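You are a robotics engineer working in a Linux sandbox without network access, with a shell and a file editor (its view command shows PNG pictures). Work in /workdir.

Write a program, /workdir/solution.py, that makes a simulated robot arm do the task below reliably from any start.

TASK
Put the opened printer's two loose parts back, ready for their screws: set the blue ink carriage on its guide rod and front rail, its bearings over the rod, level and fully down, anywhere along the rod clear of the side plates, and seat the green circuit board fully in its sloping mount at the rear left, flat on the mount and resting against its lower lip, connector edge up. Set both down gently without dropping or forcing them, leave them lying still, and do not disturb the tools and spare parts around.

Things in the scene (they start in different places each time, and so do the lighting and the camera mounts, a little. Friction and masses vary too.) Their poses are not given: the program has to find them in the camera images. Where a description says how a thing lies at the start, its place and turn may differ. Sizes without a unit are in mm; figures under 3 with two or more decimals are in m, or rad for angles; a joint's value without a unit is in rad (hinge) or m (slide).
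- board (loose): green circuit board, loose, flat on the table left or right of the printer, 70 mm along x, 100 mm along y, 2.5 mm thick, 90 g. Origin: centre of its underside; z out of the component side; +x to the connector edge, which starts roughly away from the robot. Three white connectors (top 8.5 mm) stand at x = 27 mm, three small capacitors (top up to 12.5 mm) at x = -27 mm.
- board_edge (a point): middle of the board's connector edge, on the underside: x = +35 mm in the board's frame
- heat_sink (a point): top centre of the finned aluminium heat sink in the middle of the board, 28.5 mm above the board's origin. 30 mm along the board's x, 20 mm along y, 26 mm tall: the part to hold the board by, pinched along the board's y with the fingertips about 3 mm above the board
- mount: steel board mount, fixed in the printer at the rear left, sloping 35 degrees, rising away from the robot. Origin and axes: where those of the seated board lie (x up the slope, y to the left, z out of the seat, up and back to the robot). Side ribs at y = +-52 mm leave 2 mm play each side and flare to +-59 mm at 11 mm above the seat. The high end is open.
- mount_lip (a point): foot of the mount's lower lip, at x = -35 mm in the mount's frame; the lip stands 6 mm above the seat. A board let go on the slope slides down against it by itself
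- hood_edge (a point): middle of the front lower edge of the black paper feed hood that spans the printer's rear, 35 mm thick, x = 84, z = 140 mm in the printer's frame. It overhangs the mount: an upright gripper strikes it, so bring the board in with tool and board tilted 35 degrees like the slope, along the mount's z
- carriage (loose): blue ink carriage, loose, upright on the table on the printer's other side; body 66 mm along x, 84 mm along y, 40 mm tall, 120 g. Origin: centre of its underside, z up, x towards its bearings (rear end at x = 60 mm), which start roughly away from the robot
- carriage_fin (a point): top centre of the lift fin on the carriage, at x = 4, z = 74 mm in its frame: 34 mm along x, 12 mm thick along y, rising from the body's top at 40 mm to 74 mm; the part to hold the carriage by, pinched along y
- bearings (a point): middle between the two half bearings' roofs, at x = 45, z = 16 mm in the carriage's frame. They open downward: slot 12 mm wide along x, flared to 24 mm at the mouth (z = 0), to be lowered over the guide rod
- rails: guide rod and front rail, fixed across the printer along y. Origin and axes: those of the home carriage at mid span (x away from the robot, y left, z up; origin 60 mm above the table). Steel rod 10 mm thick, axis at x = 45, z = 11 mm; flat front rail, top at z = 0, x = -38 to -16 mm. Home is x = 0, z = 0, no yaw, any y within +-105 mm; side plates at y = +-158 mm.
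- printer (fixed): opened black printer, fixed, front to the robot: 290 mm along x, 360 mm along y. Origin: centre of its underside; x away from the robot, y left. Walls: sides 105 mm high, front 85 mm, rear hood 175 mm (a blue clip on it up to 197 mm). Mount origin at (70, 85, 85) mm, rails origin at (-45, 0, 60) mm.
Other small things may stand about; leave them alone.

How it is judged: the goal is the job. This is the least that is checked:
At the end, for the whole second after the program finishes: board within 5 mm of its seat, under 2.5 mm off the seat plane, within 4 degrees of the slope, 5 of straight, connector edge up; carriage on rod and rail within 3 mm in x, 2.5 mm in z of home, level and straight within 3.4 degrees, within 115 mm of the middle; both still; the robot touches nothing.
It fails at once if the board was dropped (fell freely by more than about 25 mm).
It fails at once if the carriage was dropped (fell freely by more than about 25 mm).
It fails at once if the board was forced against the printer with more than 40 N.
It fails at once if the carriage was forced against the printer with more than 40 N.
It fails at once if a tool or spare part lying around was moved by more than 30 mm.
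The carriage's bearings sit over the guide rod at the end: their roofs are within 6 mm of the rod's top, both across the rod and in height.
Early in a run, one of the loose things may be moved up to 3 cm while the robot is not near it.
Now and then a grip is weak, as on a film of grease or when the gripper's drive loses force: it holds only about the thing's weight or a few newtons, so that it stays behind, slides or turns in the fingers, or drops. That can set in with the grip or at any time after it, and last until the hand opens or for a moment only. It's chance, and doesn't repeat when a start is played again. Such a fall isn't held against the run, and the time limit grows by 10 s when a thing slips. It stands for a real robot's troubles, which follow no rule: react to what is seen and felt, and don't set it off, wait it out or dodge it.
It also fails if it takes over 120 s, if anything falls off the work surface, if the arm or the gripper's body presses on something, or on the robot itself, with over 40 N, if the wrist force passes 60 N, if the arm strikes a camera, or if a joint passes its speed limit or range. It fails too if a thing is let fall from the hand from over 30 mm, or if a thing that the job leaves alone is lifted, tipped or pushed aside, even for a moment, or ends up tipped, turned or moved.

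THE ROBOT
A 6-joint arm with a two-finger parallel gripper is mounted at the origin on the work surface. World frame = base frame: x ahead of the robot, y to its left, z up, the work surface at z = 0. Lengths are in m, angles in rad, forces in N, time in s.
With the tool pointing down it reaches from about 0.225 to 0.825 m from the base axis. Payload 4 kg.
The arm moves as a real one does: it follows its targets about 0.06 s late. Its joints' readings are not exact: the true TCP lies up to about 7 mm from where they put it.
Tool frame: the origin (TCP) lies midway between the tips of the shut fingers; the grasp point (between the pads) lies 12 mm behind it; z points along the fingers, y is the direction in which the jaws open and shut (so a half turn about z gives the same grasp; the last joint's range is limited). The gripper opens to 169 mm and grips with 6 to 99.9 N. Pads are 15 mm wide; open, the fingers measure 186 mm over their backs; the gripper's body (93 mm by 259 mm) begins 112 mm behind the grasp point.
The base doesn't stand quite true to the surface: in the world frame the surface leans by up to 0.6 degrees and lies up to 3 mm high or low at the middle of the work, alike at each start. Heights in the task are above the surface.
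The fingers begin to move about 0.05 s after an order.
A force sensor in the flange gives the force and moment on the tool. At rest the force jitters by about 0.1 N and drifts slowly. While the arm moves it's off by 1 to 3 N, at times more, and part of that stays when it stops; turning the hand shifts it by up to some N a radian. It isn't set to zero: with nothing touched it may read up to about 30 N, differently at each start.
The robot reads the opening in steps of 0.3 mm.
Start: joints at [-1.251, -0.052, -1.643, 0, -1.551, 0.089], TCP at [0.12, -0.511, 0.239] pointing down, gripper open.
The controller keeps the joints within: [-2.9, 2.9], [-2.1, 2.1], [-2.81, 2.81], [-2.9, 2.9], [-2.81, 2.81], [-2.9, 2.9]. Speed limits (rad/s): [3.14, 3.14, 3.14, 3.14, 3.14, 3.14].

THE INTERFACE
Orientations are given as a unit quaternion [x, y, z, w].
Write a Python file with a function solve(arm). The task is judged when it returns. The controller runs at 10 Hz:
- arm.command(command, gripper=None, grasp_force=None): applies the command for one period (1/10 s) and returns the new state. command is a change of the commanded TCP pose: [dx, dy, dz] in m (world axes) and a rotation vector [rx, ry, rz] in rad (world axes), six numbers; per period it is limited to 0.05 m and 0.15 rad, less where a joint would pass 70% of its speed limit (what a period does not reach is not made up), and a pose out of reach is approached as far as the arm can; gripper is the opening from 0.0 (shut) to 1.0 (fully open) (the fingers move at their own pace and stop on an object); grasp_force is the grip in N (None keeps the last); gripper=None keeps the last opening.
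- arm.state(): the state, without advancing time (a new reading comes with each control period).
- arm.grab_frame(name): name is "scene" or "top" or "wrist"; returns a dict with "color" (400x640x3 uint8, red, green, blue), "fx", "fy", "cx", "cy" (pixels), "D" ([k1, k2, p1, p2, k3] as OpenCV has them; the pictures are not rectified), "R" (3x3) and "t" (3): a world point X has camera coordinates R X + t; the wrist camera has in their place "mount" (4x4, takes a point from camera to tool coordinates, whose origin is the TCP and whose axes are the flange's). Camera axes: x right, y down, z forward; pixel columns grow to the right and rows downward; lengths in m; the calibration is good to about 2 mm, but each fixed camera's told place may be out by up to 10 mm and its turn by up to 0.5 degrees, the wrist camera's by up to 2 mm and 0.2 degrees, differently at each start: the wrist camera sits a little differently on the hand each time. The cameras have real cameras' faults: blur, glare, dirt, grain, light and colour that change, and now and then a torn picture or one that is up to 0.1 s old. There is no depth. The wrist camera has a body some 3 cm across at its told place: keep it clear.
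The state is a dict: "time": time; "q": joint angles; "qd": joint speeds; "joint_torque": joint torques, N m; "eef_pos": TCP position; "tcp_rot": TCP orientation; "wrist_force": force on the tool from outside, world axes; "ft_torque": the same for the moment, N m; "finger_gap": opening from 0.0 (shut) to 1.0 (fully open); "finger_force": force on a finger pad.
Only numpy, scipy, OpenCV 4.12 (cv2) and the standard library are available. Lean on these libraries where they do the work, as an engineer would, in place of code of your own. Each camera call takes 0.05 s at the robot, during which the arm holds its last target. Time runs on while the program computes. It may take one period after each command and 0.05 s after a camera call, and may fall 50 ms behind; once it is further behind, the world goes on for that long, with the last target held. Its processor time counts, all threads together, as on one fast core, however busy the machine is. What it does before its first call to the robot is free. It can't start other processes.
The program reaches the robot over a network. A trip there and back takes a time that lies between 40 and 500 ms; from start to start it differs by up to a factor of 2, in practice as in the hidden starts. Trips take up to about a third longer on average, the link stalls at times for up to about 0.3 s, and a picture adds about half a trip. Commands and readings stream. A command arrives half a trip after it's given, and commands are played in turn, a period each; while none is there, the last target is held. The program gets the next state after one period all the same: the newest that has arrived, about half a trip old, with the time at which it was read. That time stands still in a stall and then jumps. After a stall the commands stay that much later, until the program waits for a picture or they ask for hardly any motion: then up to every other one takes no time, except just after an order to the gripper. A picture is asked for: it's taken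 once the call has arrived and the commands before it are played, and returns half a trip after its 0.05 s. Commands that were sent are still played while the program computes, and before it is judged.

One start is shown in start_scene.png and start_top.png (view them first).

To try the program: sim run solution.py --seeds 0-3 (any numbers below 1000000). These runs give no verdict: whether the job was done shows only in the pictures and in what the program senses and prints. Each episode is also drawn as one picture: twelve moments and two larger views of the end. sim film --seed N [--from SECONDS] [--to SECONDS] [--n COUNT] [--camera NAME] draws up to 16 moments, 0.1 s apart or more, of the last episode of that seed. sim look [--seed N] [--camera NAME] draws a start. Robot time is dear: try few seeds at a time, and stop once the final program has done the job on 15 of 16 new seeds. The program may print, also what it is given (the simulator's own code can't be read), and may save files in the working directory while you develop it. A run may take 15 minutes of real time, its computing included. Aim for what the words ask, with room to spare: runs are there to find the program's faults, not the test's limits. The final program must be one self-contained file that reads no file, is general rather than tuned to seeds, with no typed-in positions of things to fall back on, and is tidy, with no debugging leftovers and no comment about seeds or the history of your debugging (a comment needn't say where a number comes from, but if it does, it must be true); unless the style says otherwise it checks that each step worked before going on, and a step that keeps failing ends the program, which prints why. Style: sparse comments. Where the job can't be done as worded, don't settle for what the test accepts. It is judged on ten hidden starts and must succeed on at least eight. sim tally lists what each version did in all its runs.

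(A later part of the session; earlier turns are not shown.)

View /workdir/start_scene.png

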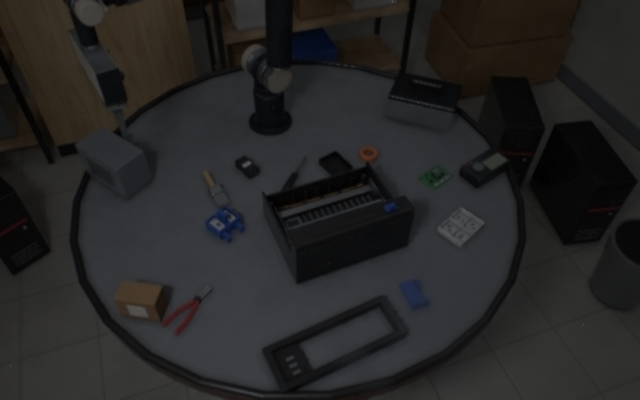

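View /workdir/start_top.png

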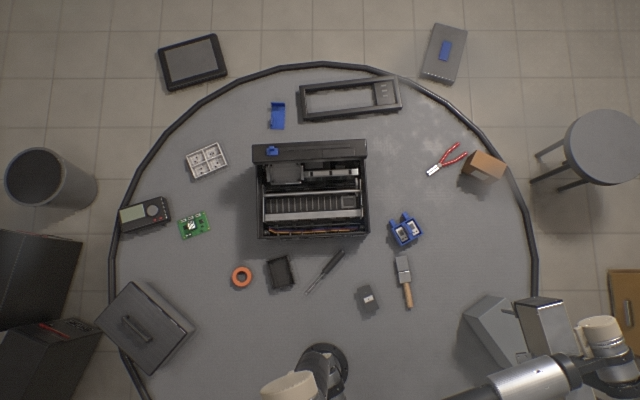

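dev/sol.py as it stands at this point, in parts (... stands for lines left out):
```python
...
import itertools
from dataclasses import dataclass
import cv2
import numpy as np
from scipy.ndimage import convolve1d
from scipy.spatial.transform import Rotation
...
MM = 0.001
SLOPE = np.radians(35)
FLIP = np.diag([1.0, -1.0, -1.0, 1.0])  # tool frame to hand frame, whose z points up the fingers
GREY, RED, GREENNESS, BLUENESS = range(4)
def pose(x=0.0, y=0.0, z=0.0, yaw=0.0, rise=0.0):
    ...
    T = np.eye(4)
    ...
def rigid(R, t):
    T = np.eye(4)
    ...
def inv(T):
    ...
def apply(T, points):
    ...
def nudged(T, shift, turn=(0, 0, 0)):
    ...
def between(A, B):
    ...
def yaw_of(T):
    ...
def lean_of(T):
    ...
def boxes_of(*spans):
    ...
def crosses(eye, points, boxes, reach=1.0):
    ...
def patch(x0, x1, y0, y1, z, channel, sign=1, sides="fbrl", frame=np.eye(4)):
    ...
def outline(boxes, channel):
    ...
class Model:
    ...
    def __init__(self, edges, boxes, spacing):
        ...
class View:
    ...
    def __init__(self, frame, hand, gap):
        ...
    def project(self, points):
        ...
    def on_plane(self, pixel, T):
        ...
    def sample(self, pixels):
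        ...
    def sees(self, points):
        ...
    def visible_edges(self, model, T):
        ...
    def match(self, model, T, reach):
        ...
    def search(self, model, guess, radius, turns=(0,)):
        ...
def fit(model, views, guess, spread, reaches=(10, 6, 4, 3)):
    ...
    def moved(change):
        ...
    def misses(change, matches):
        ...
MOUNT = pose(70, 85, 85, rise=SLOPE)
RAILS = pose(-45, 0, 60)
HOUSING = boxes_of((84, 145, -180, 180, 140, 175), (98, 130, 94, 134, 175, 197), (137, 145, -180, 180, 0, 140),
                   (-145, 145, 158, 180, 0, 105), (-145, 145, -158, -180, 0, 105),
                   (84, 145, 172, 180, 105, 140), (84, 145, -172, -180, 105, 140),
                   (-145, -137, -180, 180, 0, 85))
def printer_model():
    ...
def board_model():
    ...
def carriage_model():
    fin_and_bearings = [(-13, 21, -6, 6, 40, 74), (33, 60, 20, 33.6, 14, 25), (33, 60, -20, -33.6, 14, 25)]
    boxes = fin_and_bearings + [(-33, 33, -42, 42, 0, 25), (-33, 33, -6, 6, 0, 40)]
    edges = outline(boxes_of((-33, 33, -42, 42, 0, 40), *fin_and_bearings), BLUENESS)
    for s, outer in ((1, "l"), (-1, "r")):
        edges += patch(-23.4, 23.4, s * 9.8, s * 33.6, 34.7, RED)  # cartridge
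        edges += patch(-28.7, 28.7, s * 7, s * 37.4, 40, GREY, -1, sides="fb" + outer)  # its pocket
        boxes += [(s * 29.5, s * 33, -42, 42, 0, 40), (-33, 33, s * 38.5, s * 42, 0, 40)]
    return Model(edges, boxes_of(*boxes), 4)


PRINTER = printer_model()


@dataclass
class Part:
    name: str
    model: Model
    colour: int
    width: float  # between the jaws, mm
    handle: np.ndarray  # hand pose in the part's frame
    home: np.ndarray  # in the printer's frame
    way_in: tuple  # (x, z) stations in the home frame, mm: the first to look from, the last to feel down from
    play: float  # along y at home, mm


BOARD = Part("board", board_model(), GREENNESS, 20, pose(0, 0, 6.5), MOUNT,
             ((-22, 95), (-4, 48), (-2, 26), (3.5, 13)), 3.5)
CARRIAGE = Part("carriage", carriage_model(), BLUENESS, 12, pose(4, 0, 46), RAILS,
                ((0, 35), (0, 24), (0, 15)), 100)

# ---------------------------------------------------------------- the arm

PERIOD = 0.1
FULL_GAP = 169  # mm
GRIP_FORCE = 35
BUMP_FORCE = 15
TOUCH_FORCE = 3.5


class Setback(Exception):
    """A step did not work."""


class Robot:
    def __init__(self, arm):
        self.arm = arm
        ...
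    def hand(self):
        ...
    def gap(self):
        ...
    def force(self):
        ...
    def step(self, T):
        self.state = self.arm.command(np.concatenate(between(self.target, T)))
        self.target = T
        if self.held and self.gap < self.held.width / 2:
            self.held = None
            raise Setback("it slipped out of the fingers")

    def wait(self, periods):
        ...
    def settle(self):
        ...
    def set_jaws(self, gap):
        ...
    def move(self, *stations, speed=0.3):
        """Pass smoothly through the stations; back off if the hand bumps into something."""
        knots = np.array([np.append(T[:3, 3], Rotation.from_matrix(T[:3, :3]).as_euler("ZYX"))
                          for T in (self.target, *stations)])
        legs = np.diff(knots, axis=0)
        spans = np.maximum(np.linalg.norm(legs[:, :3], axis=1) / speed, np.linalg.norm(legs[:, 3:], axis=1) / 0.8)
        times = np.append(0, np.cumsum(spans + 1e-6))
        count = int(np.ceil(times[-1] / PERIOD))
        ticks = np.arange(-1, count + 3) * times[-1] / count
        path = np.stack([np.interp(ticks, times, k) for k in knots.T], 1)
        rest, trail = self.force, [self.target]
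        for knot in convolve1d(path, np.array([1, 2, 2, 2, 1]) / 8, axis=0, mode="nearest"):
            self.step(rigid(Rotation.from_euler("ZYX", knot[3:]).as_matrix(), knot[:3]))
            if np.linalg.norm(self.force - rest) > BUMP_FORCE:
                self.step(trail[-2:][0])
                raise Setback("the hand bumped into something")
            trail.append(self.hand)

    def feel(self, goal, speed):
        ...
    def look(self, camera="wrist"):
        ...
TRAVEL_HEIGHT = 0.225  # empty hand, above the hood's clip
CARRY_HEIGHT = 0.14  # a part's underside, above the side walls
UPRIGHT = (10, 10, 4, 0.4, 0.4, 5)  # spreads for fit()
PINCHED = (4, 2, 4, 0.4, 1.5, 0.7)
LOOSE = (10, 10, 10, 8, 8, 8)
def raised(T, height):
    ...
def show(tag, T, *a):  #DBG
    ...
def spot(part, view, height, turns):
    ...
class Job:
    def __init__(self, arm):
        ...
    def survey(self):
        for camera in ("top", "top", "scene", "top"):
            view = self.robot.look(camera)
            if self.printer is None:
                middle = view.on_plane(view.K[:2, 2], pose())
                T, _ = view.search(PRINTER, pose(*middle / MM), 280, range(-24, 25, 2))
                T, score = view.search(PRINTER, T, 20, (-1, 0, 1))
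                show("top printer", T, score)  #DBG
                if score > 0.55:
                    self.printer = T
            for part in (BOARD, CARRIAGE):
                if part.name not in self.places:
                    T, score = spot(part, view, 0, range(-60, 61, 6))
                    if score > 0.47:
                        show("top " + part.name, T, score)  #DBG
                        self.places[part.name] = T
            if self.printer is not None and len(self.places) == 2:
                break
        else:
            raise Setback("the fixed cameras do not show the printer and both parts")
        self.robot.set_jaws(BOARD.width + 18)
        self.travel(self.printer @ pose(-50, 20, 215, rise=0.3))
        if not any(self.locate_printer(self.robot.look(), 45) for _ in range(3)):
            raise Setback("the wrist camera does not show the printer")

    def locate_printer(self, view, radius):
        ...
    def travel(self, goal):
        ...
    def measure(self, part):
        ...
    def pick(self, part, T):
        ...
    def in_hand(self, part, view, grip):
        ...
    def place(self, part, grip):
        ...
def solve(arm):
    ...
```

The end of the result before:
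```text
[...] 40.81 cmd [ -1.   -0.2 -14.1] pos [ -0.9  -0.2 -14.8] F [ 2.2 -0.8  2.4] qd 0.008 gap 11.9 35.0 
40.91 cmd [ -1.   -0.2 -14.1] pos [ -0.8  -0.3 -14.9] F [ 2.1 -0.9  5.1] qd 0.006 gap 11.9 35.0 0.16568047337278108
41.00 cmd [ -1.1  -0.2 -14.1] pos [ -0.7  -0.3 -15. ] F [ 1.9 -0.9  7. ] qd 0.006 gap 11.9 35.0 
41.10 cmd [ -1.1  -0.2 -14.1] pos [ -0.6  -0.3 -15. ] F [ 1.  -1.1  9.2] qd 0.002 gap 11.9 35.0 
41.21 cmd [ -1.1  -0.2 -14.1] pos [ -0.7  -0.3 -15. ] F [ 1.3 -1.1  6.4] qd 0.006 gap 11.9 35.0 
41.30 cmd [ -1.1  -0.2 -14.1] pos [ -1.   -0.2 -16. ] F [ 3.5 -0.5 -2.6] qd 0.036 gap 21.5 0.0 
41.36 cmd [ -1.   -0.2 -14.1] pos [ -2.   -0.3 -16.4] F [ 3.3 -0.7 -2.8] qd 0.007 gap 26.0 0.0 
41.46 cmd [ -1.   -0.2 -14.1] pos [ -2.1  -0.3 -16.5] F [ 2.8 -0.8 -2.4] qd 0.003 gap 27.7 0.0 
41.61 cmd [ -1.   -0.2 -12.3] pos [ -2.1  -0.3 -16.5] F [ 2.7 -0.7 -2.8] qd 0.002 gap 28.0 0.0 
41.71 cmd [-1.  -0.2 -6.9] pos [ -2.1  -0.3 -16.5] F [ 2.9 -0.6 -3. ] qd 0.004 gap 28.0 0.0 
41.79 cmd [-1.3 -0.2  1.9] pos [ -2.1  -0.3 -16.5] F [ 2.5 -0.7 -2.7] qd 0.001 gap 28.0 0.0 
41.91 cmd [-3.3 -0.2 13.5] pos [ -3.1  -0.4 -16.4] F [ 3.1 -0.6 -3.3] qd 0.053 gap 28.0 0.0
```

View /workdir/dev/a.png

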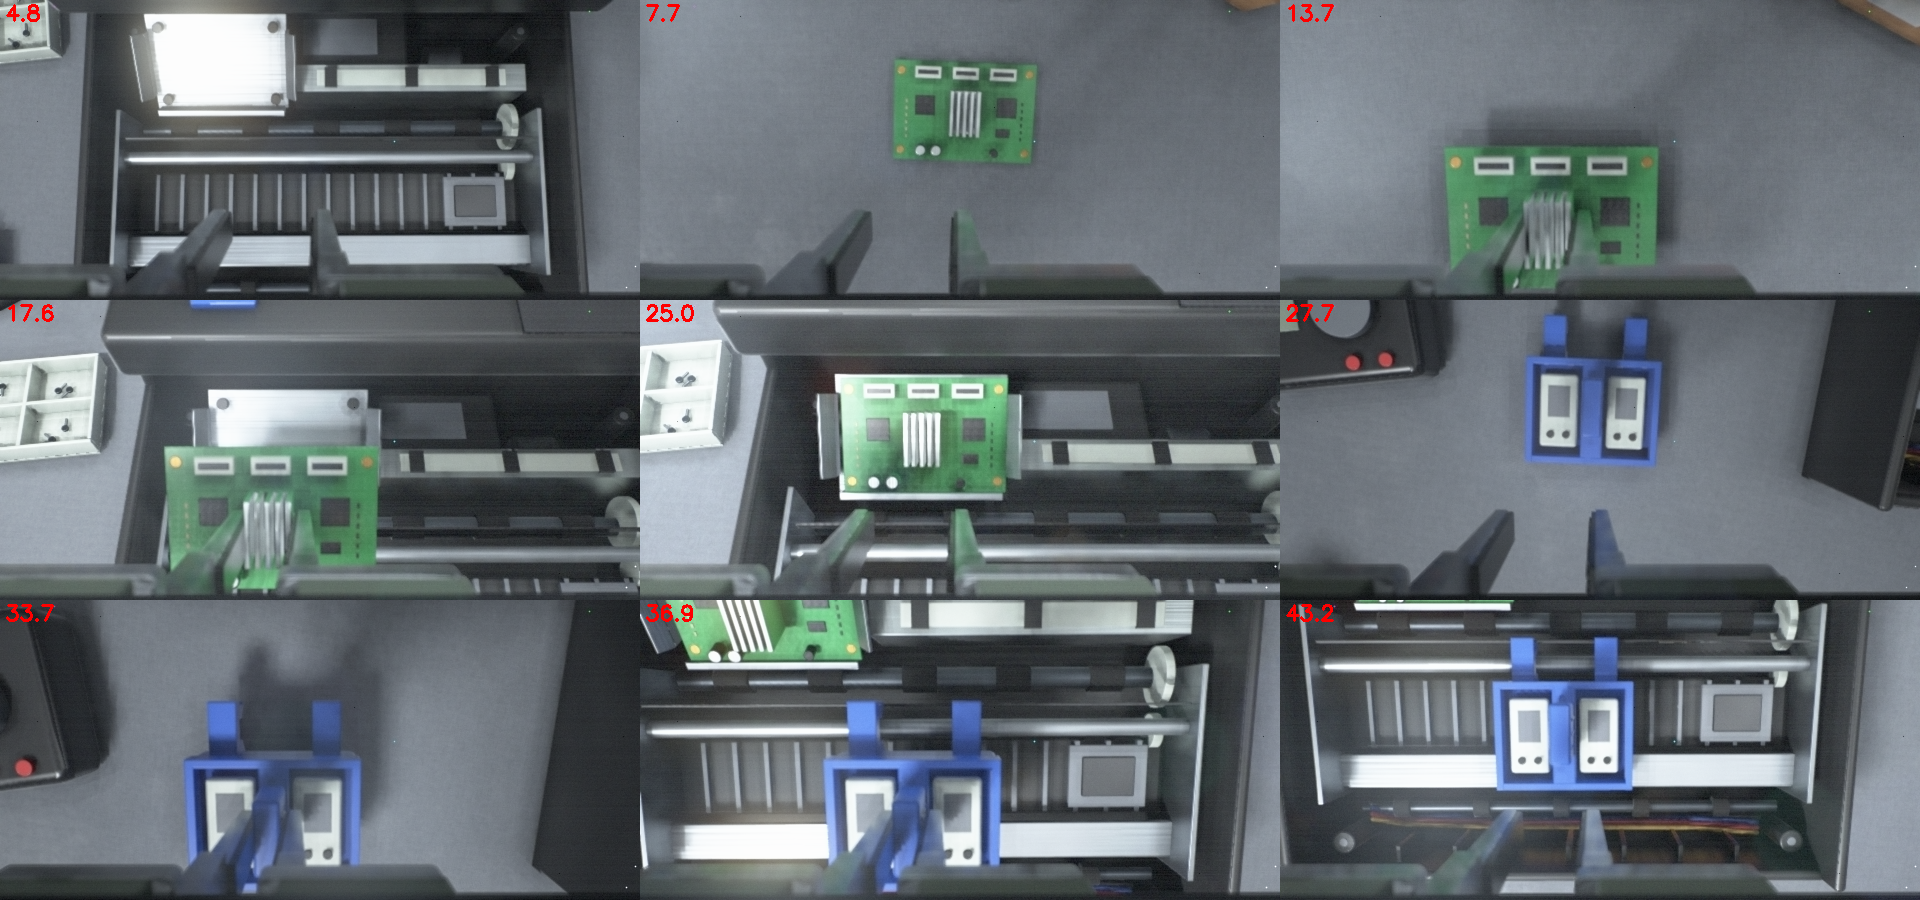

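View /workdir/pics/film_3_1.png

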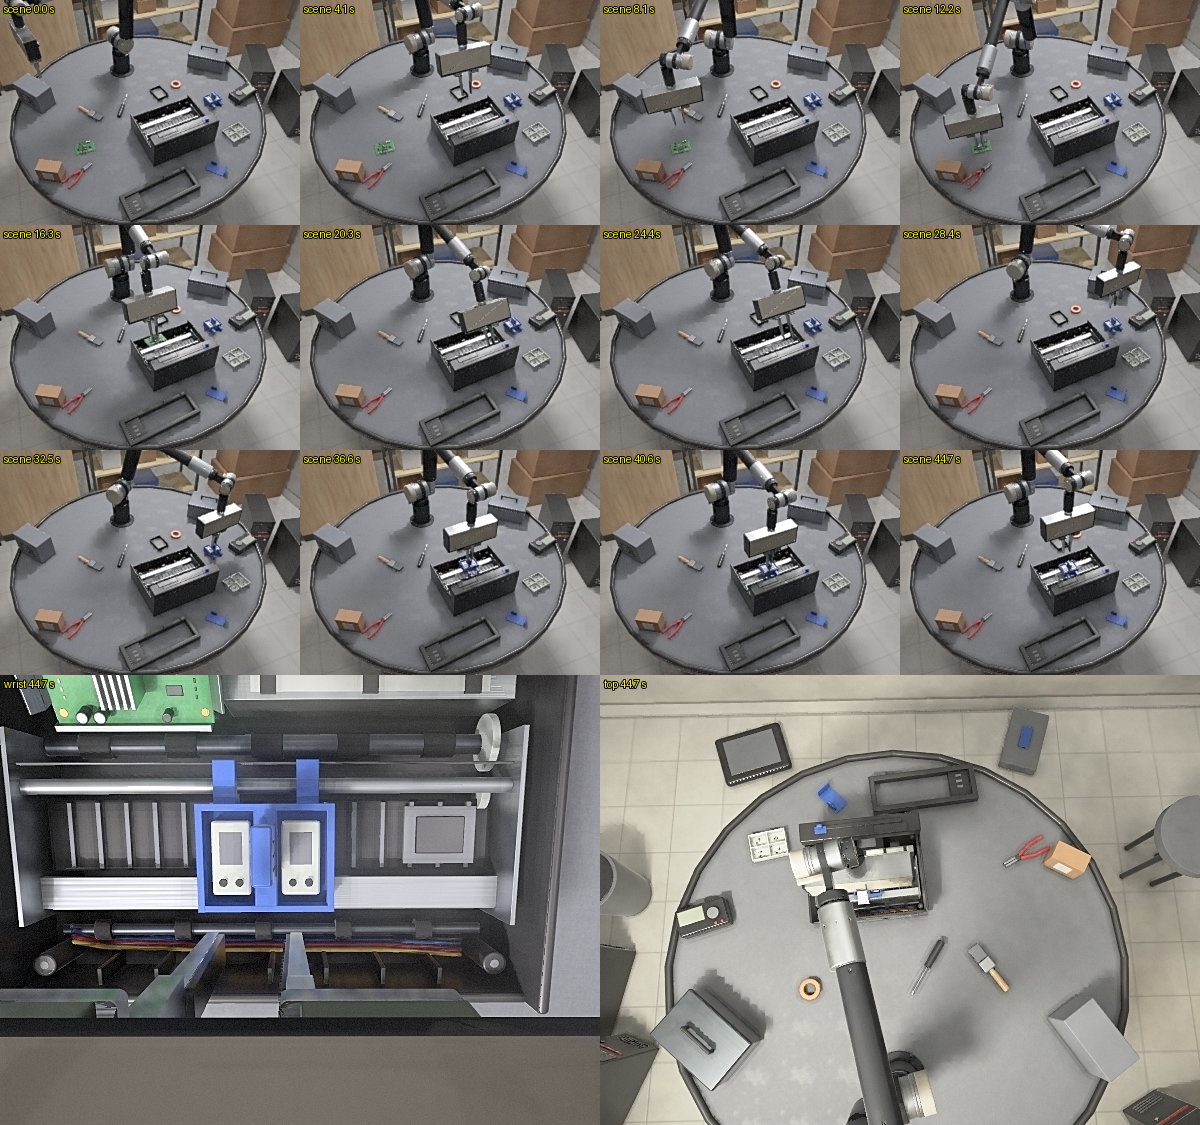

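```bash
cd /workdir; python3 - <<'E'
s=open('dev/sol.py').read()
open('dev/head.py','w').write(s[:s.index("@dataclass\n")])
E
cat > dev/tail.py <<'E'
@dataclass(eq=False)
class Part:
    name: str
    model: Model
    colour: int
    sure: float  # share of agreeing edges from which a fit is believed
    width: float  # between the jaws, mm
    handle: np.ndarray  # hand pose in the part's frame
    home: np.ndarray  # in the printer's frame
    way_in: tuple  # (x, z) stations in the home frame, mm
    play: float  # allowed along y at home, mm


BOARD = Part("board", board_model(), GREENNESS, 0.6, 20, pose(0, 0, 6.5), MOUNT,
             ((-22, 95), (-4, 50), (-1, 24), (2.5, 12)), 4)
CARRIAGE = Part("carriage", carriage_model(), BLUENESS, 0.5, 12, pose(4, 0, 46), RAILS,
                ((0, 50), (0, 26), (0, 14)), 100)

# ---------------------------------------------------------------- the arm

PERIOD = 0.1
FULL_GAP = 169  # mm
GRIP_FORCE = 15  # low, so that a blocked part gives way in the fingers
BUMP_FORCE = 14
TOUCH_FORCE = 3
CREEP = 2.2 * MM  # per second


class Setback(Exception):
    """A step did not work."""


class Robot:
    def __init__(self, arm):
        self.arm = arm
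        self.state = arm.state()
        self.target = self.hand
        self.held = None

    @property
    def hand(self):
        return rigid(Rotation.from_quat(self.state["tcp_rot"]).as_matrix(), self.state["eef_pos"]) @ FLIP

    @property
    def gap(self):
        return self.state["finger_gap"] * FULL_GAP

    @property
    def force(self):
        """In hand axes, in which the sensor's offset changes least."""
        return self.hand[:3, :3].T @ self.state["wrist_force"]

    def step(self, T):
        self.state = self.arm.command(np.concatenate(between(self.target, T)))
        self.target = T
        if self.held and self.gap < self.held.width / 2:
            self.held = None
            raise Setback("it slipped out of the fingers")

    def wait(self, periods):
        for _ in range(periods):
            self.step(self.target)

    def wait_until(self, condition):
        self.wait(3)
        for _ in range(15):
            if condition():
                return True
            self.wait(1)
        return False

    def still(self):
        return np.abs(self.state["qd"]).max() < 0.025

    def set_jaws(self, gap, force=GRIP_FORCE):
        self.state = self.arm.command(np.zeros(6), gripper=gap / FULL_GAP, grasp_force=force)

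    def move(self, *stations, speed=0.3):
        """Pass smoothly through the stations; back off if the hand bumps into something."""
        knots = np.array([np.append(T[:3, 3], Rotation.from_matrix(T[:3, :3]).as_euler("ZYX"))
                          for T in (self.target, *stations)])
        lengths, angles = np.linalg.norm(np.diff(knots, axis=0).reshape(-1, 2, 3), axis=2).T
        times = np.append(0, np.cumsum(np.maximum(lengths / speed, angles / 0.8) + 1e-6))
        count = int(np.ceil(times[-1] / PERIOD))
        ticks = np.arange(-1, count + 3) * times[-1] / count
        path = np.stack([np.interp(ticks, times, k) for k in knots.T], 1)
        rest, trail = self.force, [self.target] * 2
        for knot in convolve1d(path, np.array([1, 2, 2, 2, 1]) / 8, axis=0, mode="nearest"):
            self.step(rigid(Rotation.from_euler("ZYX", knot[3:]).as_matrix(), knot[:3]))
            if np.linalg.norm(self.force - rest) > BUMP_FORCE:
                shift, turn = between(self.target, trail[-2])
                for _ in range(3):
                    self.step(nudged(self.target, shift / 3, turn / 3))
                raise Setback("the hand bumped into something")
            trail.append(self.hand)

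    def feel(self, goal, doubt):
        """Approach the goal, creeping from doubt mm before it; stop at a touch and say if one came."""
        self.wait_until(self.still)
        start, origin, rest = self.target, self.hand[:3, 3], self.force
        shift, turn = between(start, goal)
        length, gone, overtime, stamp = np.linalg.norm(shift), 0, 0, None
        while overtime < 5:
            if self.state["time"] != stamp:  # stand still while the link stalls
                overtime += gone == length
                gone = min(length, gone + PERIOD * np.clip(1.5 * (length - gone - doubt * MM), CREEP, 0.012))
            stamp = self.state["time"]
            self.step(nudged(start, shift * gone / length, turn * gone / length))
            if np.linalg.norm(self.force - rest) > TOUCH_FORCE:
                gone = (self.hand[:3, 3] - origin) @ shift / length - 0.3 * MM
                self.step(nudged(start, shift * gone / length, turn * gone / length))
                self.wait(2)
                return True
        return False

    def look(self, camera="wrist"):
        self.wait(3)
        for _ in range(3):
            frame = self.arm.grab_frame(camera)
            self.state = self.arm.state()
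            if self.still():
                break
        shift, turn = between(self.target, self.hand)
        if np.linalg.norm(shift) > MM or np.linalg.norm(turn) > 0.003:
            self.target = self.hand
        return View(frame, self.hand, self.gap)


# ---------------------------------------------------------------- the job

TRAVEL_HEIGHT = 225  # of the empty hand, above the hood's clip
CARRY_HEIGHT = 140  # of a part's underside, above the side walls
JAW_ROOM = 18
ATTEMPTS = 5
UPRIGHT = (10, 10, 4, 0.4, 0.4, 5)  # spreads for fit()
PINCHED = (4, 2, 4, 0.4, 0.7, 0.7)
SLIPPED = (10, 2, 10, 0.7, 10, 1)
SEATED = (5, 5, 4, 2, 2, 3)
LOOSE = (15, 15, 15, 12, 12, 10)
HAND_POINTS = MM * np.array(
    [*itertools.product(np.linspace(-47, 47, 9), np.linspace(-130, 130, 23), (124, 145, 170, 195)),
     *itertools.product((-22, 0, 22), np.linspace(-90, 90, 15), (108,)),
     *itertools.product((-9, 9), (-30, 0, 30), range(0, 108, 9))])


def show(tag, T, *a):  #DBG
    print(tag, (T[:3, 3] * 1000).round(1), Rotation.from_matrix(T[:3, :3]).as_euler("xyz", degrees=True).round(1), np.round(a, 2))  #DBG
  #DBG
  #DBG
def raised(T, height):
    return nudged(T, [0, 0, max(0, height * MM - T[2, 3])])


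def pivot(degrees):
    """A turn of the hand frame about the line through the pads."""
    return pose(z=12, rise=np.radians(degrees)) @ pose(z=-12)


def apart(A, B, millimetres, degrees):
    shift, turn = between(A, B)
    return np.linalg.norm(shift) > millimetres * MM or np.linalg.norm(turn) > np.radians(degrees)


def ranked(matches):
    """(pose, score) pairs, best first."""
    return sorted(matches, key=lambda match: -match[1])


def blobs(part, view, least):
    """Centres of the largest patches of the part's colour."""
    colour = view.maps[..., part.colour]
    colour = cv2.GaussianBlur(colour - np.median(colour[:260:4, ::4]), (0, 0), 1.5)
    mask = cv2.morphologyEx((colour > 0.15).astype(np.uint8), cv2.MORPH_CLOSE, np.ones((7, 7), np.uint8))
    _, _, stats, centres = cv2.connectedComponentsWithStats(mask)
    areas = stats[1:, cv2.CC_STAT_AREA]
    return [centres[i + 1] for i in np.argsort(-areas)[:8] if areas[i] > least]


def spot(part, view, turns):
    """The part's rough pose on the table in a fixed camera's picture, or None."""
    matches = ranked(view.search(part.model, pose(*view.on_plane(centre, pose()) / MM), 45, turns)
                     for centre in blobs(part, view, 40))
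    return matches[0][0] if matches and matches[0][1] > 0.47 else None


class Job:
    def __init__(self, arm):
        self.robot = Robot(arm)
        self.printer = None
        self.places = {}  # where each part is thought to lie
        self.grip = None  # the held part's pose in the hand frame

    def travel(self, goal):
        self.robot.move(raised(self.robot.target, TRAVEL_HEIGHT), raised(goal, TRAVEL_HEIGHT), goal, speed=0.35)

    def clearance(self, hand):
        """Distance in mm between the hand at this pose and the printer's housing."""
        points = apply(inv(self.printer) @ hand, HAND_POINTS)[:, None]
        return np.maximum(HOUSING[:, 0] - points, points - HOUSING[:, 1]).max(2).min() / MM

    def over_printer(self, point):
        return (np.abs(apply(inv(self.printer), point)[:2]) < (0.145, 0.18)).all()

    def survey(self):
        for camera in ("top", "top", "scene", "top"):
            view = self.robot.look(camera)
            if self.printer is None:
                middle = view.on_plane(view.K[:2, 2], pose())
                T, _ = view.search(PRINTER, pose(*middle / MM), 280, range(-24, 25, 2))
                T, score = view.search(PRINTER, T, 20, (-1, 0, 1))
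                if score > 0.55:
                    self.printer = T
            for part in (BOARD, CARRIAGE):
                if part not in self.places and (T := spot(part, view, range(-60, 61, 6))) is not None:
                    self.places[part] = T
            if self.printer is not None and len(self.places) == 2:
                break
        else:
            raise Setback("the fixed cameras do not show the printer and both parts")
        self.robot.set_jaws(BOARD.width + JAW_ROOM)
        self.travel(self.printer @ pose(-50, 20, TRAVEL_HEIGHT, rise=0.3))
        if not any(self.locate_printer(self.robot.look(), 45) for _ in range(3)):
            raise Setback("the wrist camera does not show the printer")

    def locate_printer(self, view, radius=9):
        T, _ = view.search(PRINTER, self.printer, radius, (-2, -1, 0, 1, 2))
        T, share = fit(PRINTER, [view], pose(*T[:3, 3] / MM, yaw_of(T)), UPRIGHT, (6, 4, 3))
        show("  printer", T, share, self.robot.state["time"])  #DBG
        if share > 0.55:
            self.printer = T
        return share > 0.55

    def find(self, part):
        """Measure the part's pose with the wrist camera."""
        robot, guess = self.robot, self.places[part]
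        if not self.over_printer(guess[:3, 3]):
            guess = pose(*guess[:2, 3] / MM, 0, yaw_of(guess))
            self.travel(guess @ pose(-35, 0, 135))
            for _ in range(2):
                view = robot.look()
                T, _ = view.search(part.model, guess, 65, range(-36, 37, 3))
                T, share = fit(part.model, [view], T, UPRIGHT)
                show("  find", T, share, robot.state["time"])  #DBG
                if share > part.sure:
                    robot.move(T @ pose(-35, 0, part.handle[2, 3] / MM + 80))
                    T, share = fit(part.model, [robot.look()], T, UPRIGHT)
                    show("  near", T, share, robot.state["time"])  #DBG
                    if share > part.sure:
                        return T
        return self.find_fallen(part)

    def find_fallen(self, part):
        """Look for the part, possibly askew, around its last place; failing that, ask the fixed cameras."""
        robot = self.robot
        above = pose(*self.places[part][:2, 3] / MM, TRAVEL_HEIGHT, yaw_of(self.printer))
        self.travel(above @ pose(-45))
        view = robot.look()
        matches = []
        for centre in blobs(part, view, 1000)[:2]:
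            inside = self.over_printer(view.on_plane(centre, pose(z=70)))
            for height, roll, pitch in itertools.product((50, 80) if inside else (8,), (-20, 0, 20), (-28, 0, 22)):
                T = nudged(pose(yaw=yaw_of(self.printer)), 0, np.radians([roll, pitch, 0]))
                middle = apply(T, part.model.points.mean(0))
                T[:3, 3] = view.on_plane(centre, pose(z=height + middle[2] / MM)) - middle
                matches.append(view.search(part.model, T, 30, range(-105, 106, 7)))
        matches = ranked(fit(part.model, [view], T, LOOSE, (12, 8, 6, 4, 3)) for T, _ in ranked(matches)[:6])
        for T, share in matches[:2]: show("  fallen", T, share, robot.state["time"])  #DBG
        if matches and matches[0][1] > 0.6 * part.sure:
            T = matches[0][0]
            robot.move(pose(*T[:2, 3] / MM, 0, yaw_of(self.printer)) @ pose(-110, 0, 205, rise=0.45))
            T, share = fit(part.model, [view, robot.look()], T, LOOSE, (16, 12, 8, 6, 4, 3))
            show("  fallen2", T, share, robot.state["time"])  #DBG
            if share > 0.85 * part.sure:
                return T
        for camera in ("scene", "top"):
            if (T := spot(part, robot.look(camera), range(-120, 121, 8))) is not None:
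                self.places[part] = T
                break
        raise Setback("it is not to be seen lying with its handle up")

    def plan_grasp(self, part, T):
        """The squarest hand pose on the handle that clears the housing, here and at home."""
        bearing = np.arctan2(T[1, 3], T[0, 3])
        if lean_of(T) > np.radians(55) or abs(yaw_of(T) - bearing) > 2.5:
            raise Setback("it lies too far turned for the hand")
        handles = [part.handle @ pose(z=abs(angle) / 9) @ pivot(angle) for angle in (0, 8, -8, 15, -15, 22)]
        for margin, handle in itertools.product((9, 4), handles):
            hands = [T @ handle @ pose(z=z) for z in (0, 30, 60)] + [self.printer @ part.home @ handle]
            if min(map(self.clearance, hands)) > margin:
                return handle
        raise Setback("the printer's housing is in the hand's way")

    def pick(self, part):
        robot, T = self.robot, self.places[part]
        handle = self.plan_grasp(part, T)
        grasp = T @ handle
        if apart(robot.target, grasp @ pose(z=60), 60, 25):
            self.travel(grasp @ pose(z=60))
        robot.move(grasp @ pose(z=55), grasp @ pose(z=38), speed=0.15)
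        robot.move(grasp @ pose(z=7), speed=0.05)
        if robot.feel(grasp, 1.5):
            print("  touched at pick")  #DBG
            robot.move(robot.target @ pose(z=2.5))
        robot.set_jaws(0)
        robot.wait_until(lambda: robot.state["finger_force"] > 0.8 * GRIP_FORCE)
        robot.wait(1)
        print("  gap", round(robot.gap, 1), round(robot.state["finger_force"], 1))  #DBG
        if abs(robot.gap - part.width) > 2.5 or robot.state["finger_force"] < 0.6 * GRIP_FORCE:
            self.let_go(part)
            raise Setback("the fingers did not close firmly on its handle")
        robot.held, self.grip = part, inv(robot.target) @ T
        robot.move(robot.target @ pose(z=15), speed=0.06)
        if self.check_grip(part)[1]:
            self.put_back(part)
            raise Setback("it moved in the fingers as it was lifted")

    def check_grip(self, part):
        """Measure the part in the fingers. Returns the view and whether the part has slipped."""
        for _ in range(3):
            view = self.robot.look()
            expected = view.hand @ self.grip
            T, share = fit(part.model, [view], view.search(part.model, expected, 6)[0], PINCHED, (6, 4, 3))
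            guesses = ranked(view.search(part.model, view.hand @ pivot(angle) @ pose(z=-slide) @ self.grip, 12)
                             for angle in range(-36, 37, 12) for slide in (0, 9, 18))
            other, other_share = ranked(fit(part.model, [view], G, SLIPPED) for G, _ in guesses[:2])[0]
            show("  grip", inv(view.hand) @ T @ part.handle, share, other_share, self.robot.state["time"])  #DBG
            if other_share > share + 0.08:
                T, share = other, other_share
                show("  grip other", inv(view.hand) @ T @ part.handle)  #DBG
            if share > part.sure:
                self.grip = inv(view.hand) @ T
                view.blockers.append((T, part.model.boxes))
                return view, apart(expected, T, 6, 5)
        self.put_back(part)
        raise Setback("it is not to be seen in the fingers")

    def carry(self, goal):
        """Take the held part to a pose, over the walls and in front of the hood."""
        here, there = inv(self.printer) @ self.robot.target @ self.grip, inv(self.printer) @ goal

        def way_out(T, other):
            T = raised(nudged(T, T[:3, 2] * np.clip(CARRY_HEIGHT * MM - T[2, 3], 0, 0.06)), CARRY_HEIGHT)
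            x, y = T[:2, 3] / MM
            if x > -20 and abs(y) > 180:
                return [T, pose(-30, y, CARRY_HEIGHT, (yaw_of(T) + yaw_of(other)) / 2)]
            return [T]

        route = [there]
        if np.linalg.norm((inv(there) @ here)[:2, 3]) > 0.035:
            route = way_out(here, there) + way_out(there, here)[::-1] + route
        self.robot.move(*(self.printer @ T @ inv(self.grip) for T in route), speed=0.25)

    def put_back(self, part):
        robot, T = self.robot, self.places[part]
        if apart(robot.target @ self.grip, T, 40, 90):
            self.carry(T @ pose(z=30))
        height = (inv(T) @ robot.target @ self.grip)[2, 3]
        robot.feel(nudged(robot.target, -T[:3, 2] * (max(height, 0) + 3 * MM)), 10)
        self.let_go(part)

    def let_go(self, part):
        robot = self.robot
        robot.held = self.grip = None
        robot.set_jaws(max(robot.gap, part.width) + JAW_ROOM)
        if not robot.wait_until(lambda: robot.gap > part.width + JAW_ROOM - 3):
            raise Setback("the fingers did not open")
        robot.move(robot.target @ pose(z=45), robot.target @ pose(-35, 0, 75), speed=0.12)

    def place(self, part):
        robot = self.robot

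        def hand_at(x, z):
            return self.printer @ part.home @ pose(x, 0, z) @ inv(self.grip)

        def check():
            view, slipped = self.check_grip(part)
            if slipped:
                print(f"The {part.name} has slipped in the fingers.")
                robot.set_jaws(0, 2 * GRIP_FORCE)
                if self.clearance(hand_at(0, 0)) < 4 or lean_of(self.grip) > np.radians(25):
                    self.put_back(part)
                    raise Setback("it turned too far in the fingers")
            return view

        first, *middle, last = part.way_in
        self.carry(hand_at(*first) @ self.grip)
        if not any(self.locate_printer(check()) for _ in range(3)):
            raise Setback("the wrist camera does not show the printer")
        robot.move(*(hand_at(*station) for station in middle), speed=0.06)
        before = self.grip
        check()
        if not apart(before, self.grip, 2, 2):
            self.grip = before  # measured in the same picture as the printer
        robot.move(hand_at(*last), speed=0.025)
        touched = robot.feel(hand_at(last[0], -6), 9)
        reached = robot.target @ self.grip
        height = (inv(self.printer @ part.home) @ reached)[2, 3] / MM
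        show("  TOUCH", inv(self.printer @ part.home) @ reached, touched, robot.state["time"])  #DBG
        if not touched or height > 4.5:
            self.check_grip(part)
            reached = robot.target @ self.grip
            if apart(reached, self.printer @ part.home, 6, 8):
                robot.move(robot.target @ pose(z=15), speed=0.03)
                raise Setback("it did not come down on its seat")
        self.places[part] = reached
        self.let_go(part)

    def is_home(self, part):
        """Check from the present viewpoint that the part lies in its seat."""
        for _ in range(3):
            view = self.robot.look()
            T, _ = view.search(part.model, self.places[part], 12)
            T, share = fit(part.model, [view], T, SEATED, (6, 4, 3))
            view.blockers.append((T, part.model.boxes))
            if share > part.sure and self.locate_printer(view):
                error = inv(self.printer @ part.home) @ T
                show("  FINAL", error, share)  #DBG
                if (np.abs(error[:3, 3]) / MM < (2.5, part.play, 3.5)).all() and not apart(error, pose(), np.inf, 3):
                    return True
        return False

    def install(self, part):
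        robot = self.robot
        for _ in range(ATTEMPTS):
            try:
                if not robot.held:
                    robot.set_jaws(part.width + JAW_ROOM)
                    self.places[part] = self.find(part)
                    self.pick(part)
                self.place(part)
                if not self.is_home(part):
                    raise Setback("it does not lie in its seat")
                print(f"The {part.name} is seated.")
                return
            except Setback as setback:
                reason = setback
                print(f"Setback with the {part.name} at {robot.state['time']:.0f} s: {reason}.")
                if not robot.held and self.grip is not None:
                    self.places[part], self.grip = robot.hand @ self.grip, None
        if robot.held:
            self.put_back(part)
        raise Setback(f"{ATTEMPTS} attempts with the {part.name} failed, the last because {reason}")


def solve(arm):
    job = Job(arm)
    try:
        job.survey()
        job.install(BOARD)
        job.install(CARRIAGE)
    except Setback as setback:
        print(f"Stopped: {setback}.")
E
cat > dev/mk.sh <<'E'
cd /workdir; cat dev/head.py dev/tail.py > dev/sol.py; cat dev/sol.py dev/wrap.py > dev/run.py; grep -v '#DBG' dev/sol.py > solution.py
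E
sh dev/mk.sh; sim run dev/run.py --seeds 2-5
```

```text
seed 2: ran (51.6 s, 1.92 s of it while the program computed)
  peaks (forces smoothed over 0.04 s; joint_speed as a share of its limit): {'wrist_N': 12.03, 'joint_speed': 0.28}
  printed:
    log 03338
      printer [562.4 -37.2  -4.9] [ 0.   0.1 -0.9] [0.85 4.56]
      find [595.3 307.2  -0.1] [-0.  0. -7.] [1.   7.04]
      near [595.6 307.2  -0.5] [-0.   0.  -7.1] [0.97 8.55]
      gap 19.8 15.0
      grip [ 0.2 -1.   0.3] [-0.  -0.1 -0.2] [ 0.99  0.99 15.57]
      grip [ 0.6 -0.9  2.1] [-0.1  0.1 -0.3] [ 0.89  0.9  18.58]
      printer [562.  -38.5  -4.5] [-0.  -0.  -0.8] [ 0.77 18.58]
      grip [ 0.3 -0.8  1.9] [ 0.   0.3 -0.2] [ 0.93  0.95 21.1 ]
      TOUCH [2.5 0.  2.8] [-0.  0.  0.] [ 1.   25.06]
      printer [563.2 -38.1  -5.6] [-0.1  0.  -0.8] [ 0.76 27.59]
      FINAL [ 0.  -1.1  2.2] [ 0.8  0.7 -0.1] [1.]
    The board is seated.
      find [ 583.2 -276.    -1.6] [  0.2   0.1 -12.7] [ 0.85 30.38]
      near [ 582.7 -276.9   -1. ] [  0.2   0.3 -12.9] [ 0.91 31.94]
      gap 11.9 15.0
      grip [-3.6 -0.7 -2.6] [ 0.1 15.1  0.2] [ 0.79  0.81 38.93]
      grip [-3.  -0.7 -0.7] [-0.1 14.9 -0.2] [ 0.86  0.85 41.94]
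      printer [562.1 -36.7  -5.1] [-0.1  0.2 -0.7] [ 0.85 41.94]
      grip [-3.4 -0.8 -1.4] [-0.2 14.6 -0.3] [ 0.81  0.81 43.68]
      TOUCH [0. 0. 5.] [-0.  0.  0.] [ 1.   46.98]
      grip [-3.  -0.6 -0.1] [-0.1 14.7 -0.4] [ 0.82  0.83 47.72]
      printer [562.7 -37.2  -4.9] [-0.2 -0.1 -0.8] [ 0.73 50.14]
      FINAL [ 0.8 -0.4  3.1] [-0.2 -0.6  0.1] [0.9]
    The carriage is seated.
seed 3: ran (122.97 s, 9.47 s of it while the program computed)
  peaks (forces smoothed over 0.04 s; joint_speed as a share of its limit): {'wrist_N': 6.65, 'joint_speed': 0.41}
  printed:
    log 40290
      printer [595.8  87.6  -3.3] [-0.   0.1  4.7] [0.87 4.64]
      find [360.3 365.4   2. ] [ 0.   0.1 11.8] [1. 7.]
      near [360.5 365.3   2. ] [-0.   0.1 11.8] [1.   8.39]
      gap 19.8 15.0
      grip [ 0.4 -0.8  0.8] [0.  0.1 0. ] [ 0.93  0.93 15.49]
      grip [ 1.3 -0.6  3.6] [-0.   0.2  0.1] [ 0.81  0.91 18.3 ]
      grip other [ 0.8 -0.8  3.3] [0.2 2.6 0.6] []
      printer [596.6  86.8  -3.7] [0.  0.1 4.8] [ 0.92 18.3 ]
      grip [ 0.3 -0.4  1.8] [0.2 2.5 0.3] [ 0.93  0.96 20.78]
      TOUCH [2.5 0.  7.6] [-0.  0.  0.] [ 1.   23.28]
      grip [-0.6 -0.4 -0.2] [0.2 2.6 0.3] [ 0.89  0.91 23.93]
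      printer [596.5  86.1  -3. ] [0.1 0.1 4.8] [ 0.87 26.27]
      FINAL [-0.   1.2  0.8] [ 0.   0.1 -0. ] [0.97]
    The board is seated.
      find [ 336.9 -378.1    1.2] [ 0.1 -0.  -1.7] [ 0.95 29.82]
      near [ 336.6 -378.8    1.9] [ 0.1 -0.1 -1.6] [ 0.92 31.14]
      gap 11.9 15.0
      grip [ 0.   0.2 -2.3] [0.  0.8 0.2] [ 0.74  0.82 38.15]
      grip [ 0.4  0.1 -1.6] [0.  0.9 0.1] [ 0.71  0.71 42.02]
      printer [595.5  87.7  -2.2] [-0.2  0.2  4.8] [ 0.84 42.02]
      grip [ 0.6 -0.2 -0.6] [-0.   0.9  0.1] [ 0.78  0.79 43.73]
      TOUCH [0. 0. 3.] [-0.  0.  0.] [ 1.   47.93]
      printer [595.7  87.5  -2.6] [-0.1  0.2  4.7] [ 0.82 50.2 ]
      FINAL [ 1.7 -1.   5.1] [-0.7 -2.6 -0.2] [0.8]
      printer [595.7  87.4  -2.6] [-0.1  0.2  4.7] [ 0.84 50.82]
      FINAL [ 1.7 -0.9  5. ] [-0.7 -2.7 -0.2] [0.8]
      printer [595.6  87.5  -2.6] [-0.1  0.2  4.7] [ 0.82 51.48]
      FINAL [ 1.7 -0.9  4.9] [-0.7 -2.7 -0.2] [0.8]
    Setback with the carriage at 51 s: it does not lie in its seat.
      fallen [553.3  85.3  62.2] [ 2.8 -4.1  4.3] [ 0.82 52.82]
      fallen [553.5  80.4  65.2] [-5.2 -4.   4.7] [ 0.82 52.82]
      fallen2 [553.6  83.2  62.2] [-0.4 -4.5  4.5] [ 0.7  56.55]
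      gap 11.9 15.0
      grip [ 0.9 -0.1 -1.6] [-0.   0.3 -0.2] [ 0.58  0.82 64.45]
      grip other [ 1.5 -0.2 -0.8] [-0.   4.8 -0.1] []
      grip [ 1.5 -0.2 -0.7] [-0.1  4.7 -0.1] [ 0.83  0.83 65.82]
      printer [595.7  87.7  -2.5] [-0.2  0.3  4.7] [ 0.78 65.82]
      grip [ 1.4 -0.2 -1.1] [-0.1  4.5 -0.1] [ 0.83  0.83 67.38]
      TOUCH [0.  0.  4.4] [-0.  0.  0.] [ 1.   71.04]
      printer [595.7  87.5  -2.9] [-0.1  0.2  4.8] [ 0.81 73.4 ]
      FINAL [ 1.4 -0.5  3.8] [-0.5 -1.9 -0.1] [0.72]
      printer [595.7  87.6  -2.9] [-0.1  0.2  4.8] [ 0.77 74.02]
      FINAL [ 1.4 -0.5  3.9] [-0.5 -2.  -0.1] [0.73]
      printer [595.7  87.5  -2.9] [-0.1  0.2  4.8] [ 0.78 74.65]
      FINAL [ 1.4 -0.5  3.9] [-0.5 -1.9 -0.1] [0.73]
    Setback with the carriage at 75 s: it does not lie in its seat.
      fallen [553.7  85.7  62.1] [ 3.  -4.3  4.6] [ 0.82 76.08]
      fallen [553.9  80.7  65.1] [-5.3 -4.1  5.1] [ 0.82 76.08]
      fallen2 [554.1  83.9  61.9] [ 0.3 -4.8  4.7] [ 0.68 79.78]
      gap 11.9 15.0
      grip [ 0.8 -0.1 -2. ] [-0.   0.4 -0.3] [ 0.6   0.76 87.56]
      grip other [ 1.5 -0.2 -0.9] [-0.   4.7 -0.1] []
      grip [ 1.6 -0.2 -0.5] [-0.1  4.7 -0.1] [ 0.85  0.85 88.93]
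      printer [595.7  87.7  -2.5] [-0.1  0.3  4.8] [ 0.82 88.93]
      grip [ 1.5 -0.3 -0.8] [-0.1  4.6 -0.1] [ 0.83  0.83 90.55]
      TOUCH [-0.  -0.   4.1] [-0.  0.  0.] [ 1.   94.38]
      printer [595.7  87.4  -2.8] [-0.1  0.2  4.8] [ 0.8  96.62]
      FINAL [ 1.5 -0.6  4. ] [-0.5 -1.9 -0.1] [0.73]
      printer [595.6  87.5  -2.9] [-0.   0.2  4.8] [ 0.81 97.31]
      FINAL [ 1.7 -0.5  4. ] [-0.5 -2.  -0.2] [0.73]
      printer [595.6  87.5  -2.9] [-0.1  0.2  4.8] [ 0.76 97.99]
      FINAL [ 1.7 -0.5  4.1] [-0.4 -2.  -0.1] [0.75]
    Setback with the carriage at 98 s: it does not lie in its seat.
      fallen [554.1  80.7  65.3] [-5.1 -4.   5.1] [ 0.84 99.44]
      fallen [553.7  86.7  63.1] [ 4.8 -4.2  4.6] [ 0.83 99.44]
      fallen2 [554.4  80.4  63.8] [-5.4 -4.6  5.3] [  0.7  103.25]
      gap 13.0 14.6
      grip [ 1.9 -0.5  0.3] [ 0.   0.5 -0. ] [  0.6    0.75 111.02]
      grip other [ 2.4 -0.6  1.6] [0.  3.7 0. ] []
      grip [ 2.2 -0.3  0.3] [-0.   3.6 -0.1] [  0.74   0.8  112.34]
      printer [595.8  88.1  -2.2] [-0.2  0.2  4.8] [  0.8  112.34]
      grip [ 2.2 -0.3  0.4] [-0.1  3.6 -0.1] [  0.76   0.81 113.98]
      TOUCH [ 0.  -0.  -0.4] [ 0.  0. -0.] [  1.   119.19]
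      printer [595.8  87.5  -2.9] [-0.1  0.2  4.8] [  0.71 121.48]
      FINAL [0.8 0.2 3.2] [-0.2 -1.8 -0. ] [0.71]
    The carriage is seated.
seed 4: stopped at 130.01 s: out of time (130.01 s, 8.59 s of it while the program computed)
  peaks (forces smoothed over 0.04 s; joint_speed as a share of its limit): {'wrist_N': 16.8, 'joint_speed': 0.4}
  printed:
    log 00680
      printer [570.1  58.9  -5.2] [-0.   0.1 -4.7] [0.92 4.89]
      find [ 524.1 -278.9   -2.4] [  0.   -0.  -14.4] [1.   7.69]
      near [ 524.1 -280.    -2.9] [  0.1   0.  -14.5] [0.99 9.26]
      gap 19.8 15.0
      grip [ 1.7 -0.5 -2.9] [0.  0.  0.1] [ 0.47  0.94 16.56]
      grip other [  0.1  -0.3 -14.9] [ 0.1 -0.1 -0.1] []
    Setback with the board at 21 s: it moved in the fingers as it was lifted.
      find [ 524.7 -281.    -2.2] [  0.   -0.  -14.5] [ 1.   22.85]
      near [ 524.7 -281.3   -2.6] [  0.    0.  -14.6] [ 1.   24.38]
      gap 19.8 15.0
      grip [ 0.3 -0.4  0.1] [ 0.1 -0.1  0.1] [ 0.96  0.97 31.74]
      grip [ 1.  -0.7  2.6] [0.1 0.  0.2] [ 0.83  0.83 35.49]
      printer [570.8  57.6  -4.9] [ 0.  -0.  -4.6] [ 0.79 35.49]
      grip [ 0.8 -0.6  2.9] [0.2 0.1 0.1] [ 0.97  0.93 38.09]
      TOUCH [ 2.5 -0.   3.4] [0. 0. 0.] [ 1.   41.75]
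      printer [571.2  57.5  -4.3] [-0.1 -0.  -4.7] [ 0.78 44.38]
      FINAL [-0.1  0.4  0.6] [-0.4  0.6  0.1] [0.97]
    The board is seated.
      find [453.7 327.5  -0.9] [-0.   0.  -8.7] [ 0.93 47.12]
      near [453.9 327.8  -0.5] [-0.   0.1 -8.7] [ 0.96 48.64]
      gap 11.9 15.0
      grip [-0.1 -0.3 -0.5] [0.1 0.8 0.4] [ 0.74  0.74 55.88]
      grip [ 0.2 -0.3  0.1] [0.1 0.8 0.1] [ 0.62  0.68 59.08]
      printer [568.9  60.1  -4.6] [-0.   0.3 -4.6] [ 0.86 59.08]
      grip [ 0.2 -0.3  0.1] [ 0.1  1.  -0. ] [ 0.63  0.66 60.94]
      TOUCH [ 0.  -0.   3.1] [ 0.  0. -0.] [ 1.   65.12]
      printer [569.   59.1  -4.8] [-0.   0.3 -4.6] [ 0.83 67.76]
      FINAL [ 1.5 -0.3  4.8] [-0.2 -2.  -0.1] [0.8]
      printer [569.   59.3  -4.8] [-0.1  0.3 -4.6] [ 0.83 68.69]
      FINAL [ 1.4 -0.4  4.6] [-0.1 -1.9 -0.1] [0.78]
      printer [569.   59.2  -4.8] [-0.1  0.3 -4.6] [ 0.83 69.54]
      FINAL [ 1.4 -0.4  4.6] [-0.1 -1.9 -0.1] [0.78]
    Setback with the carriage at 70 s: it does not lie in its seat.
      fallen [527.3  65.2  61. ] [ 4.7 -4.6 -5. ] [ 0.86 71.12]
      fallen [526.6  60.1  62.2] [-3.7 -4.4 -5. ] [ 0.82 71.12]
      fallen2 [526.9  62.7  58.6] [ 0.9 -4.4 -4.8] [ 0.69 74.8 ]
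      gap 11.9 15.0
      grip [-0.1 -0.4 -0.4] [ 0.   0.1 -0.1] [ 0.54  0.64 83.02]
      grip other [ 2.2 -0.6  1.2] [0.1 8.1 0.1] []
    Setback with the carriage at 90 s: it moved in the fingers as it was lifted.
      fallen [527.4  62.5  60.1] [ 2.8 -4.1 -5.2] [ 0.84 91.79]
      fallen [527.1  60.3  60.5] [-0.8 -3.9 -5. ] [ 0.83 91.79]
      fallen2 [527.2  61.3  57.9] [ 1.2 -4.  -5. ] [ 0.7  95.78]
      gap 11.9 15.0
      grip [ 0.1 -0.4  0.3] [0.1 0.3 0.1] [  0.52   0.68 103.98]
      grip other [ 2.1 -0.6  2.5] [0.1 8.  0.1] []
    Setback with the carriage at 111 s: it moved in the fingers as it was lifted.
      fallen [527.6  60.1  59.1] [ 0.8 -4.1 -5.1] [  0.85 112.29]
      fallen [527.4  58.8  59.7] [-1.3 -3.9 -4.9] [  0.84 112.29]
      fallen2 [527.6  60.3  57.8] [ 1.8 -3.9 -4.8] [  0.67 116.25]
      gap 12.2 14.9
      grip [ 0.2 -0.5  0.3] [ 0.   0.3 -0. ] [  0.51   0.68 124.33]
      grip other [ 2.1 -0.7  2.6] [0.1 8.  0. ] []
seed 5: ran (5.43 s, 0.75 s of it while the program computed)
  peaks (forces smoothed over 0.04 s; joint_speed as a share of its limit): {'wrist_N': 14.36, 'joint_speed': 0.34}
  printed:
    log 19226
    Stopped: the hand bumped into something.
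seed 2 drawn, picture: /workdir/pics/film_7_2.png
seed 3 drawn, picture: /workdir/pics/film_7_3.png
seed 4 drawn, picture: /workdir/pics/film_7_4.png
seed 5 drawn, picture: /workdir/pics/film_7_5.png
4 run
```

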